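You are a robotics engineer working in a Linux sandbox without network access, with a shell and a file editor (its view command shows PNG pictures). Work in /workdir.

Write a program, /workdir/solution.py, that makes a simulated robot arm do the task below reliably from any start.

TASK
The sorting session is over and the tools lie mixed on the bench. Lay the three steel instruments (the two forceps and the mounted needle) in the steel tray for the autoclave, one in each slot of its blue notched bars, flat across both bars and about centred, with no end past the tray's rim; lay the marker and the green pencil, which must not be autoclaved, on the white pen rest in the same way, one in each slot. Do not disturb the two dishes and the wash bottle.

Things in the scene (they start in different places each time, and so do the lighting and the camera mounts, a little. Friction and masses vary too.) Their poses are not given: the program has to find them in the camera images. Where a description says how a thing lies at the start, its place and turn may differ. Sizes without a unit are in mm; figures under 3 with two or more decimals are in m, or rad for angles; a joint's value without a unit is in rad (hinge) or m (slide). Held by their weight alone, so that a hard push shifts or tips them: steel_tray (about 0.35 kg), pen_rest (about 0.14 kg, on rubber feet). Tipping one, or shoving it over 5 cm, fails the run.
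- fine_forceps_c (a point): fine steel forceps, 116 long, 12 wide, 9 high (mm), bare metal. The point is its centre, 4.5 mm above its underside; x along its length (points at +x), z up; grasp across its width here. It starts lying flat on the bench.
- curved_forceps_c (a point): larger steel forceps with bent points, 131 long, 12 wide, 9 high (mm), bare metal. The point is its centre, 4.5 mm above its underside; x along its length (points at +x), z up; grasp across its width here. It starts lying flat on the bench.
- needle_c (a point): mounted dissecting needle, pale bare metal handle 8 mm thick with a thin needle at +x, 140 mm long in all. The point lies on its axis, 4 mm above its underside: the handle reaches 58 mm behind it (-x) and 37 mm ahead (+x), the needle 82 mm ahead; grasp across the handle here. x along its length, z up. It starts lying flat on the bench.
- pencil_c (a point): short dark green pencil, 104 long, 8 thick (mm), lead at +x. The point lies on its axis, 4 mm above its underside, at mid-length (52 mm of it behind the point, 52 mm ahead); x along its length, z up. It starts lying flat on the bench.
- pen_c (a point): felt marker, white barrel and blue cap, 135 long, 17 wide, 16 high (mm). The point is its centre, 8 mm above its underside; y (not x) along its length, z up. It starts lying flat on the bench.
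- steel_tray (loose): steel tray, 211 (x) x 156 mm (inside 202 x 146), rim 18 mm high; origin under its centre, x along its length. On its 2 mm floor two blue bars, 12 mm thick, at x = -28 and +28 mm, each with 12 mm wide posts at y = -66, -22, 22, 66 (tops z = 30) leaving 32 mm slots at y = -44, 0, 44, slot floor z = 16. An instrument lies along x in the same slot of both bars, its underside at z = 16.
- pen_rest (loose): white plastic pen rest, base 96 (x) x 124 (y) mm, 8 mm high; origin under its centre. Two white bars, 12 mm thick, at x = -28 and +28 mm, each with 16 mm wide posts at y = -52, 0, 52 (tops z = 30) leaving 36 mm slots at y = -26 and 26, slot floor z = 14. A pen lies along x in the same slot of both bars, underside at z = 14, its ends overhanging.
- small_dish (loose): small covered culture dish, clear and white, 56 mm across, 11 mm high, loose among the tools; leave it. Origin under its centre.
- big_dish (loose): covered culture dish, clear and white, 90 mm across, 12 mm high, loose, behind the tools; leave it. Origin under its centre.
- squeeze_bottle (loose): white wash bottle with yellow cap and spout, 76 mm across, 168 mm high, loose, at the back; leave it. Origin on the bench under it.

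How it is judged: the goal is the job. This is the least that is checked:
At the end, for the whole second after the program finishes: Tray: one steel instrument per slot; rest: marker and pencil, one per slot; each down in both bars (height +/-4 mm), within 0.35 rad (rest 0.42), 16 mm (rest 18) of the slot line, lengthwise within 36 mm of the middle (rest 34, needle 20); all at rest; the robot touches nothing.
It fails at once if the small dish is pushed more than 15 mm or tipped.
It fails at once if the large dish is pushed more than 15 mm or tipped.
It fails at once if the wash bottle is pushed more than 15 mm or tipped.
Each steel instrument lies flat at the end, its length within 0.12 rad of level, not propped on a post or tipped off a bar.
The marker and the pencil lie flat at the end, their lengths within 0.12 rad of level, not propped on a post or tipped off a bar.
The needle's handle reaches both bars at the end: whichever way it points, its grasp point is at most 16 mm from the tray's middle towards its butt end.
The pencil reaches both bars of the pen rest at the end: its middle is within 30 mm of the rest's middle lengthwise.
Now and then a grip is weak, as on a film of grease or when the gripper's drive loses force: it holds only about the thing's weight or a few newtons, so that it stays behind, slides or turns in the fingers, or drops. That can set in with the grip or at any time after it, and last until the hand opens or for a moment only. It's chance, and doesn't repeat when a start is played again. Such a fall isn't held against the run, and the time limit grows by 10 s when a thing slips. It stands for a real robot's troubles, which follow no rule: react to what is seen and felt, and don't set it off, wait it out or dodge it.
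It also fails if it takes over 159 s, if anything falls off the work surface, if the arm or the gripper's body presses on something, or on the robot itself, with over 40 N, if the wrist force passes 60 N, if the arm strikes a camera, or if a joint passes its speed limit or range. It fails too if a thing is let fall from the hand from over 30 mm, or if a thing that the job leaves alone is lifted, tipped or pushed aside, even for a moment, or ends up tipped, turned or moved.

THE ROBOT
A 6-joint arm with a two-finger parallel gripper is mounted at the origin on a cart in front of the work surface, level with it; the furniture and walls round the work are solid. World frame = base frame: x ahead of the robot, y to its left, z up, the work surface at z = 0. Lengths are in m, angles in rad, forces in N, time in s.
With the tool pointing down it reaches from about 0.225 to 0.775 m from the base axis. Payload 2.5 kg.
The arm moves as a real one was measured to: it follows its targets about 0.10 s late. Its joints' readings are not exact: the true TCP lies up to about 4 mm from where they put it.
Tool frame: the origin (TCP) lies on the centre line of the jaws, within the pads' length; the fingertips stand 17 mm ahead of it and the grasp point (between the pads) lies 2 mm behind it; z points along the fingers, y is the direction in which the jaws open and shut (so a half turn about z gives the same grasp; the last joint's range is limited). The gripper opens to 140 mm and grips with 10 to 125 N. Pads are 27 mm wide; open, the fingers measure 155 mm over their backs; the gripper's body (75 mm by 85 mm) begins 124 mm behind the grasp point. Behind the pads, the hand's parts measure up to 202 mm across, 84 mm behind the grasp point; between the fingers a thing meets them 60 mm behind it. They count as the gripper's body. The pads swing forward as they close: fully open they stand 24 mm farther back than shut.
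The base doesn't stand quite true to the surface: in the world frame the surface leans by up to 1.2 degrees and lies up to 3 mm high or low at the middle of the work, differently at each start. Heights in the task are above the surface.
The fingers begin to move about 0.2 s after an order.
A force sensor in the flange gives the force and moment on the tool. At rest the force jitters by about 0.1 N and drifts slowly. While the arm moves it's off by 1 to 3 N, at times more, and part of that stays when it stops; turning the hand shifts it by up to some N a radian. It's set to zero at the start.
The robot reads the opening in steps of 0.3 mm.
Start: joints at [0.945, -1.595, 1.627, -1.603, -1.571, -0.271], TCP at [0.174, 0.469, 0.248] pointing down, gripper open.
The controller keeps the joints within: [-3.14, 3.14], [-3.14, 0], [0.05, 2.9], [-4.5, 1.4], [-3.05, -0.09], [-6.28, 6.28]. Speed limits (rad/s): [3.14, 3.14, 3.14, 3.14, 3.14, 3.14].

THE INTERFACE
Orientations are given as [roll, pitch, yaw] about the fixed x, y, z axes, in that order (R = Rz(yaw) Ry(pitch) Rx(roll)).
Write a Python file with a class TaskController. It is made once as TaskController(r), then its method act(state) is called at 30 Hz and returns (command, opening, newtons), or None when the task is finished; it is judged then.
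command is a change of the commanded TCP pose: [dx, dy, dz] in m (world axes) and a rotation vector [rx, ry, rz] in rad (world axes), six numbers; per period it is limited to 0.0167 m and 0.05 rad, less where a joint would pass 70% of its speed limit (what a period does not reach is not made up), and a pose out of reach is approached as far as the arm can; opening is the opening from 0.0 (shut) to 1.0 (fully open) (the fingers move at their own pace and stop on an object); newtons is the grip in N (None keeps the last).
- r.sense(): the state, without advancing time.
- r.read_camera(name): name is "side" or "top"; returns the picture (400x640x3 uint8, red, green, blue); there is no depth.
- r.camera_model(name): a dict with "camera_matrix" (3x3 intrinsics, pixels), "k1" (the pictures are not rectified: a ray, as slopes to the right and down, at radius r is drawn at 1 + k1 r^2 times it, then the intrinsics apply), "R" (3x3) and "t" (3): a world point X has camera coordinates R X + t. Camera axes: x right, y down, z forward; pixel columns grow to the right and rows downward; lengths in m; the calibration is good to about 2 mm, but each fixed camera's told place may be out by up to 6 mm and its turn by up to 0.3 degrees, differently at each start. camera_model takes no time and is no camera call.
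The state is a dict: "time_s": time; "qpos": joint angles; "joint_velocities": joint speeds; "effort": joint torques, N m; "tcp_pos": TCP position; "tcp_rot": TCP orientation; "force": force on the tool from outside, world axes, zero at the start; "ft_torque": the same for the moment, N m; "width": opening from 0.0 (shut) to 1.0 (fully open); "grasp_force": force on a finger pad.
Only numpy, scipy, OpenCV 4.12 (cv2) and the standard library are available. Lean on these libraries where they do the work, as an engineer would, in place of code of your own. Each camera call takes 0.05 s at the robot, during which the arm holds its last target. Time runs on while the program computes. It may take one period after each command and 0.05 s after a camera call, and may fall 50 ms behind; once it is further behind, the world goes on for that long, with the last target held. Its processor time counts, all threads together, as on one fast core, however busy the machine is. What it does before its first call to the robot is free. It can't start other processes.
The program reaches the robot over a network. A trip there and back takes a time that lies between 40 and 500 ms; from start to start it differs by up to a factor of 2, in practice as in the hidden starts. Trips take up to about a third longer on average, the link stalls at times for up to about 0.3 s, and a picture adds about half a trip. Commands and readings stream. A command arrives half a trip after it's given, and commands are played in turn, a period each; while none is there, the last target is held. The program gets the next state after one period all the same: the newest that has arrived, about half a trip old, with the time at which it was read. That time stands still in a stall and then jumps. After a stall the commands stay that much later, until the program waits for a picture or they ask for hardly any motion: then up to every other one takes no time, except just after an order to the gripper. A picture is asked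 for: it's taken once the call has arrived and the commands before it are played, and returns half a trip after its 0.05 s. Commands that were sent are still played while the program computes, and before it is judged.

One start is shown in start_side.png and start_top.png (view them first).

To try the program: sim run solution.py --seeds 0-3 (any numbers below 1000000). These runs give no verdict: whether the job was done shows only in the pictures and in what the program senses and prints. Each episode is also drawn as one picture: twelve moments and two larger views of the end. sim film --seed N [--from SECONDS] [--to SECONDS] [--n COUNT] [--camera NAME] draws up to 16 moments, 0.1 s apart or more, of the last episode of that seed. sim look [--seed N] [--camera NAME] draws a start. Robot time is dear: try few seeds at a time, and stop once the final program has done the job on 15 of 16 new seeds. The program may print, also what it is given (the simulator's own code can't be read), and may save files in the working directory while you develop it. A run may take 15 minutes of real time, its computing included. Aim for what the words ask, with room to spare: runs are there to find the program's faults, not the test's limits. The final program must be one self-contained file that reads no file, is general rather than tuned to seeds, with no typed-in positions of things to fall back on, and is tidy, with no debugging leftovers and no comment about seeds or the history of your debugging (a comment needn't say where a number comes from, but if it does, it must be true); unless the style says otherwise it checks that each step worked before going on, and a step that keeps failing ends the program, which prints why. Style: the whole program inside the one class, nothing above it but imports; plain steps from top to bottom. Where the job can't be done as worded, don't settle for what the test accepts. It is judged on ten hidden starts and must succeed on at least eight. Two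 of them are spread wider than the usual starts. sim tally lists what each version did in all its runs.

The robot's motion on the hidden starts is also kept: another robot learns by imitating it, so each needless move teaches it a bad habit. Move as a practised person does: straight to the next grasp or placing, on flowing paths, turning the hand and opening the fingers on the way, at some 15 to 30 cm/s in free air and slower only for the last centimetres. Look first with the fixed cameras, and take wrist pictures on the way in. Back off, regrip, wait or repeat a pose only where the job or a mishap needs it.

View /workdir/start_side.png

View /workdir/start_top.png

```bash
cd /workdir; ls -la; sim --help; sim run --help; sim look --help; sim film --help; nproc; python3 -V
```

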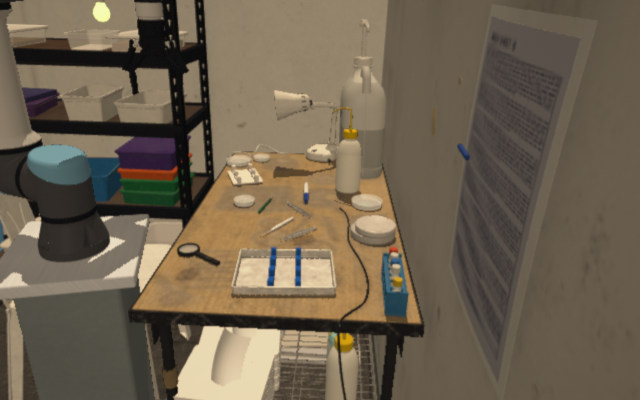

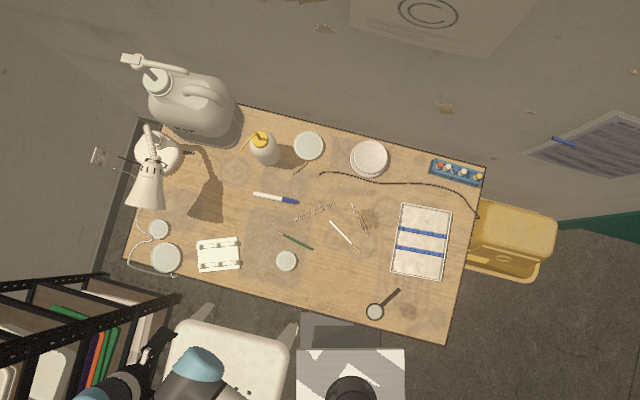

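```text
total 684
drwxr-xr-x  3 agent agent   4096 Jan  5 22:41 .
drwxr-xr-x 23 root  root    4096 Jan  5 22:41 ..
drwxr-xr-x  2 agent agent   4096 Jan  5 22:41 pics
-rw-r--r--  1 agent agent 277684 Jan  1  1970 start_side.png
-rw-r--r--  1 agent agent 407924 Jan  1  1970 start_top.png
usage: sim [-h] {run,look,film,tally} ...

positional arguments:
  {run,look,film,tally}

options:
  -h, --help            show this help message and exit
usage: sim run [-h] [--seeds SEEDS] [--film] program

positional arguments:
  program

options:
  -h, --help     show this help message and exit
  --seeds SEEDS
  --film
usage: sim look [-h] [--seed SEED] [--camera CAMERA]

options:
  -h, --help       show this help message and exit
  --seed SEED
  --camera CAMERA
usage: sim film [-h] [--seed SEED] [--from START] [--to STOP] [--n N]
                [--camera CAMERA]

options:
  -h, --help       show this help message and exit
  --seed SEED
  --from START
  --to STOP
  --n N
  --camera CAMERA
4
Python 3.13.15
```

```bash
cd /workdir; mkdir -p data; cat > probe.py <<'E'
import numpy as np, cv2, pickle, time, os
class TaskController:
    def __init__(s,r):
        s.r=r
        d={'state':r.sense()}
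        for n in ('top','side'):
            d[n+'_m']=r.camera_model(n)
            d[n]=[r.read_camera(n) for i in range(2)]
        d['state2']=r.sense()
        k=len(os.listdir('/workdir/data'))
        pickle.dump(d,open('/workdir/data/p%d.pkl'%k,'wb'))
        print(k,d['state'],d['state2']['time_s'],d['top_m'],d['side_m'])
    def act(s,st): return None
E
time sim run probe.py --seeds 0-0; ls data pics; sim look --seed 1; sim look --seed 1 --camera top; sim tally
```

```text
seed 0: ran (1.92 s)
  peaks (forces smoothed over 0.04 s; joint_speed as a share of its limit): {'wrist_N': 0.03, 'joint_speed': 0.0}
  printed:
    0 {'time_s': 0.0, 'qpos': array([ 0.9447  , -1.5945  ,  1.627212, -1.6035  , -1.5708  , -0.271308]), 'joint_velocities': array([ 5.80282852e-04, -1.79344742e-04, -1.24765217e-03,  2.37481138e-04,
           -1.06028380e-03,  1.41267584e-06]), 'effort': array([  0.02721435, -22.99047915, -23.67254548,  -2.6880055 ,
            -0.02955006,   0.0242749 ]), 'tcp_pos': array([0.17369586, 0.46886484, 0.24819296]), 'tcp_rot': array([3.14159135e+00, 9.00659955e-06, 1.21600800e+00]), 'force': array([0., 0., 0.]), 'ft_torque': array([-2.88909522e-05, -4.06504928e-04,  2.45899059e-04]), 'grasp_force': 0.0, 'width': 1.0008142857142857} 0.5917 {'camera_matrix': array([[448.16072523,   0.        , 317.57287221],
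           [  0.        , 448.16072523, 197.00151611],
           [  0.        ,   0.        ,   1.        ]]), 'k1': -0.08223792002264675, 'R': array([[ 0.00265914, -0.99995361, -0.0092576 ],
           [-0.99438847, -0.00166505, -0.10577711],
           [ 0.10575679,  0.00948693, -0.99434677]]), 't': array([0.09826582, 0.59948125, 1.29362564])} {'camera_matrix': array([[480.92300091,   0.        , 312.74705283],
           [  0.        , 480.92300091, 195.87991781],
           [  0.        ,   0.        ,   1.        ]]), 'k1': 0.0038943057165565296, 'R': array([[ 0.97208541, -0.2333068 , -0.02485755],
           [-0.11062965, -0.3623422 , -0.92545622],
           [ 0.20690829,  0.90237246, -0.37803822]]), 't': array([-0.54592269,  0.13267341,  1.13936266])}
1 run
data:
p0.pkl

pics:
picture: /workdir/pics/look_1.png
picture: /workdir/pics/look_2.png
version 1, probe.py: 1 runs, on seeds 0; peak wrist force 0 N, highest fall 0 mm, largest shift of a thing to be left alone 0 mm
The program as it stands hasn't run.

real	0m6.500s
user	0m0.027s
sys	0m0.000s
```

```bash
cd /workdir; python3 -c "
import cv2
for f in ['pics/look_1.png','pics/look_2.png','start_top.png']: print(cv2.imread(f).shape)
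import pickle
d=pickle.load(open('data/p0.pkl','rb'))
import numpy as np
a,b=d['top'];print((a.astype(float)-b).std())
im=cv2.cvtColor(a,cv2.COLOR_RGB2BGR)[110:340,170:490]
cv2.imwrite('pics/z.png',cv2.resize(im,None,fx=4,fy=4,interpolation=cv2.INTER_CUBIC))
im=cv2.cvtColor(d['side'][0],cv2.COLOR_RGB2BGR)[130:330,140:430]
cv2.imwrite('pics/z2.png',cv2.resize(im,None,fx=4,fy=4,interpolation=cv2.INTER_CUBIC))
"
```

View /workdir/pics/z.png

View /workdir/pics/z2.png

View /workdir/pics/look_2.png

```text
(400, 640, 3)
(400, 640, 3)
(400, 640, 3)
2.7750307923987663
```

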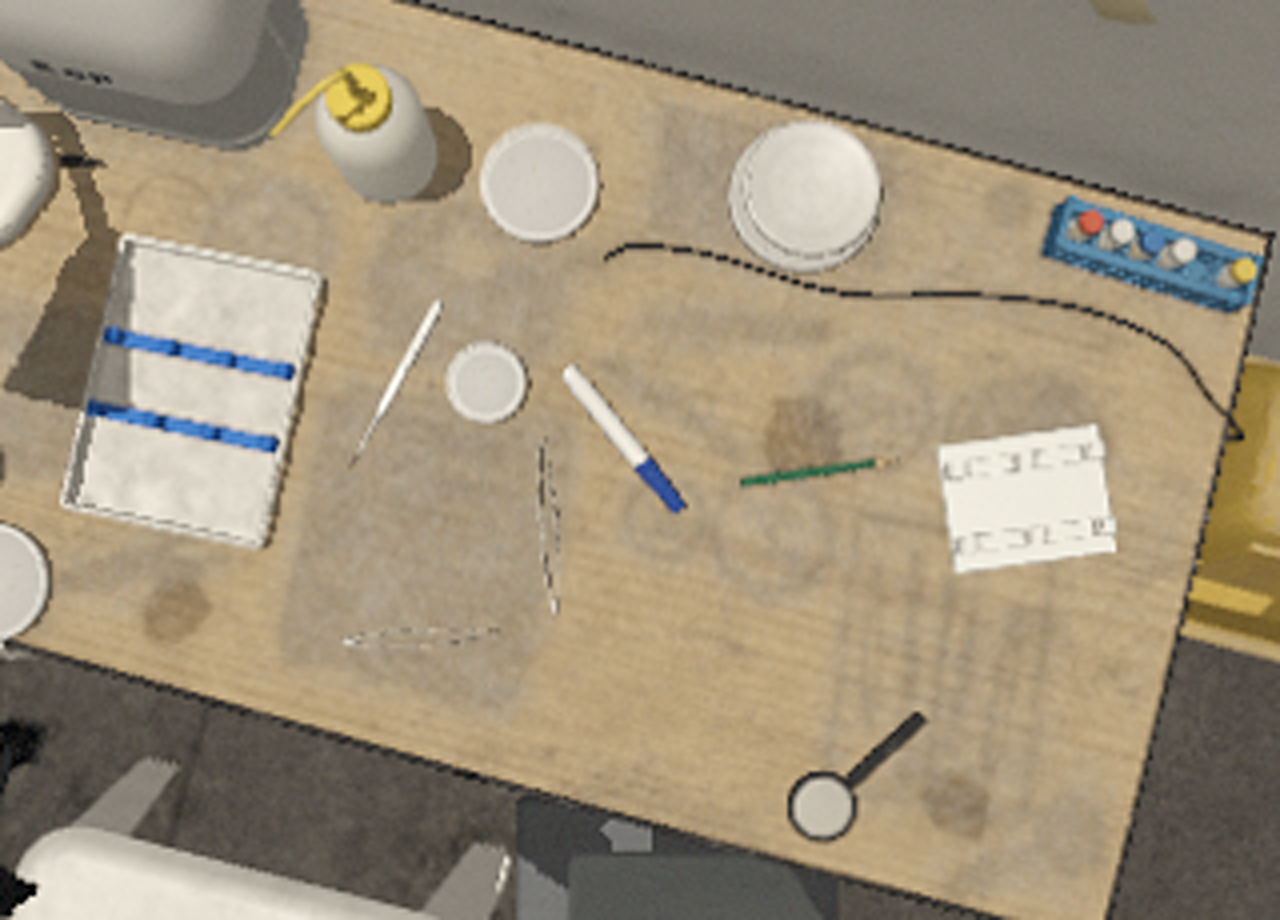

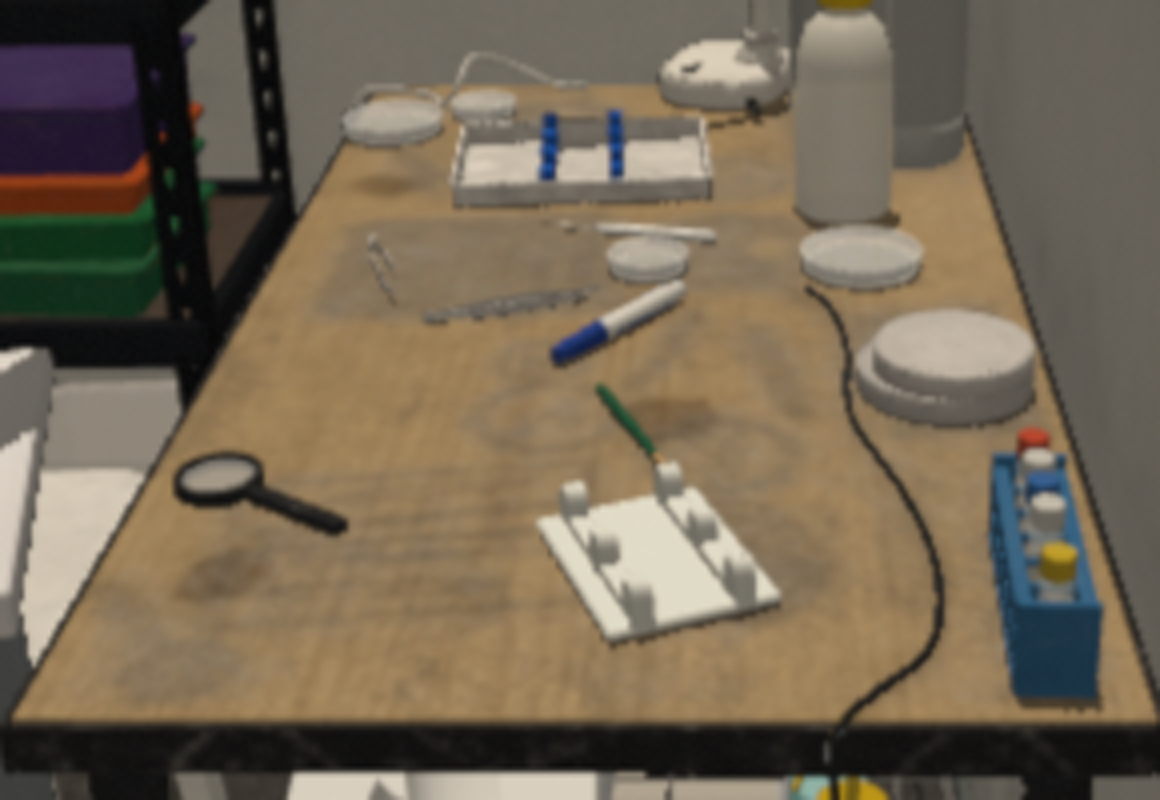

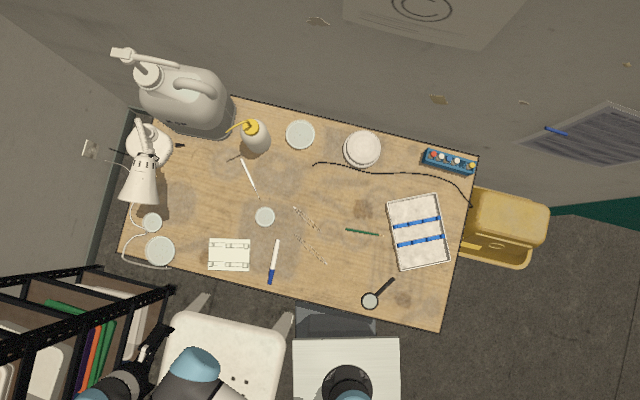

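```bash
cd /workdir; sed -i "s/print(k,.*/print(k,d['state2']['time_s'])/" probe.py; sed -i "s/k=len(os.listdir('\/workdir\/data'))/k=int(abs(d['top_m']['t'][0])*1e9)%1000000/" probe.py; sim run probe.py --seeds 1-15 | grep -v peaks | tee log0; ls data
```

```text
seed 1: ran (1.96 s)
  printed:
    271685 0.625
seed 2: ran (1.98 s)
  printed:
    751442 0.6583
seed 3: ran (1.92 s)
  printed:
    18400 0.5917
seed 4: ran (2.14 s)
  printed:
    451658 0.7667
seed 5: ran (2.16 s)
  printed:
    815128 0.8
seed 6: ran (1.91 s)
  printed:
    567023 0.575
seed 7: ran (1.86 s)
  printed:
    682457 0.525
seed 8: ran (1.98 s)
  printed:
    285694 0.6417
seed 9: ran (1.92 s)
  printed:
    420805 0.5667
seed 10: ran (1.97 s)
  printed:
    544804 0.6417
seed 11: ran (2.13 s)
  printed:
    406389 0.8
seed 12: ran (2.06 s)
  printed:
    219534 0.725
seed 13: ran (1.85 s)
  printed:
    154441 0.525
seed 14: ran (2.13 s)
  printed:
    642640 0.775
seed 15: ran (1.87 s)
  printed:
    179287 0.55
15 run
p0.pkl
p154441.pkl
p179287.pkl
p18400.pkl
p219534.pkl
p271685.pkl
p285694.pkl
p406389.pkl
p420805.pkl
p451658.pkl
p544804.pkl
p567023.pkl
p642640.pkl
p682457.pkl
p751442.pkl
p815128.pkl
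```

```bash
cd /workdir; python3 - <<'E'
import re,os
t=open('log0').read()
for s,k in re.findall(r'seed (\d+):.*\n.*\n\s+(\d+)',t): os.rename(f'data/p{k}.pkl',f'data/p{s}.pkl')
E
cat > ut.py <<'E'
import numpy as np, cv2, pickle
def load(s): return pickle.load(open(f'/workdir/data/p{s}.pkl','rb'))
def proj(m,P):
    c=P@m['R'].T+m['t']; s=c[...,:2]/c[...,2:]
    s=s*(1+m['k1']*(s**2).sum(-1,keepdims=True)); K=m['camera_matrix']
    return s*[K[0,0],K[1,1]]+K[:2,2]
def ortho(im,m,z=0.004,res=0.002,x=(0.15,0.9),y=(-0.45,0.65)):
    X,Y=np.meshgrid(np.arange(x[1],x[0],-res),np.arange(y[1],y[0],-res),indexing='ij')
    uv=proj(m,np.stack([X,Y,X*0+z],-1)).astype(np.float32)
    return cv2.remap(im,uv[...,0],uv[...,1],cv2.INTER_CUBIC)
def save(f,im): cv2.imwrite('/workdir/pics/'+f,cv2.cvtColor(np.clip(im,0,255).astype(np.uint8),cv2.COLOR_RGB2BGR) if im.ndim==3 else np.clip(im,0,255).astype(np.uint8))
def tile(l,n):
    l=list(l)
    while len(l)%n: l.append(l[0]*0)
    return np.vstack([np.hstack(l[i:i+n]) for i in range(0,len(l),n)])
E
python3 -c "
from ut import *
save('a.png',tile([ortho(load(s)['top'][0],load(s)['top_m']) for s in range(9)],3))
save('b.png',tile([ortho(load(s)['top'][0],load(s)['top_m']) for s in range(9,16)],3))
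save('c.png',tile([ortho(load(s)['side'][0],load(s)['side_m']) for s in range(9)],3))
for s in range(16):
  d=load(s)
  print([np.round(-d[n]['R'].T@d[n]['t'],3) for n in ('top_m','side_m')], d['state']['tcp_pos'].round(4), d['top_m']['camera_matrix'][0],d['top_m']['k1'])
"
```

View /workdir/pics/a.png

View /workdir/pics/b.png

View /workdir/pics/c.png

```text
[array([0.459, 0.087, 1.351]), array([ 0.31 , -1.107,  0.54 ])] [0.1737 0.4689 0.2482] [448.16072523   0.         317.57287221] -0.08223792002264675
[array([0.481, 0.093, 1.345]), array([ 0.337, -1.096,  0.579])] [0.1737 0.4689 0.2482] [448.16072523   0.         317.57287221] -0.08223792002264675
[array([0.44 , 0.065, 1.371]), array([ 0.33 , -1.109,  0.551])] [0.1737 0.4689 0.2482] [448.16072523   0.         317.57287221] -0.08223792002264675
[array([0.433, 0.076, 1.362]), array([ 0.298, -1.107,  0.551])] [0.1737 0.4689 0.2482] [448.16072523   0.         317.57287221] -0.08223792002264675
[array([0.476, 0.094, 1.344]), array([ 0.323, -1.093,  0.584])] [0.1737 0.4689 0.2482] [448.16072523   0.         317.57287221] -0.08223792002264675
[array([0.435, 0.066, 1.369]), array([ 0.338, -1.116,  0.538])] [0.1737 0.4689 0.2482] [448.16072523   0.         317.57287221] -0.08223792002264675
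[array([0.462, 0.066, 1.375]), array([ 0.321, -1.108,  0.577])] [0.1737 0.4689 0.2482] [448.16072523   0.         317.57287221] -0.08223792002264675
[array([0.447, 0.078, 1.34 ]), array([ 0.306, -1.129,  0.524])] [0.1737 0.4689 0.2482] [448.16072523   0.         317.57287221] -0.08223792002264675
[array([0.443, 0.098, 1.363]), array([ 0.342, -1.092,  0.571])] [0.1737 0.4689 0.2482] [448.16072523   0.         317.57287221] -0.08223792002264675
[array([0.451, 0.095, 1.368]), array([ 0.336, -1.117,  0.569])] [0.1737 0.4689 0.2482] [448.16072523   0.         317.57287221] -0.08223792002264675
[array([0.466, 0.076, 1.377]), array([ 0.331, -1.085,  0.546])] [0.1737 0.4689 0.2482] [448.16072523   0.         317.57287221] -0.08223792002264675
[array([0.425, 0.097, 1.337]), array([ 0.31 , -1.1  ,  0.558])] [0.1737 0.4689 0.2482] [448.16072523   0.         317.57287221] -0.08223792002264675
[array([0.422, 0.095, 1.372]), array([ 0.325, -1.107,  0.579])] [0.1737 0.4689 0.2482] [448.16072523   0.         317.57287221] -0.08223792002264675
[array([0.474, 0.068, 1.351]), array([ 0.343, -1.122,  0.551])] [0.1737 0.4689 0.2482] [448.16072523   0.         317.57287221] -0.08223792002264675
[array([0.422, 0.096, 1.34 ]), array([ 0.337, -1.083,  0.561])] [0.1737 0.4689 0.2482] [448.16072523   0.         317.57287221] -0.08223792002264675
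[array([0.434, 0.054, 1.337]), array([ 0.34 , -1.127,  0.546])] [0.1737 0.4689 0.2482] [448.16072523   0.         317.57287221] -0.08223792002264675
```

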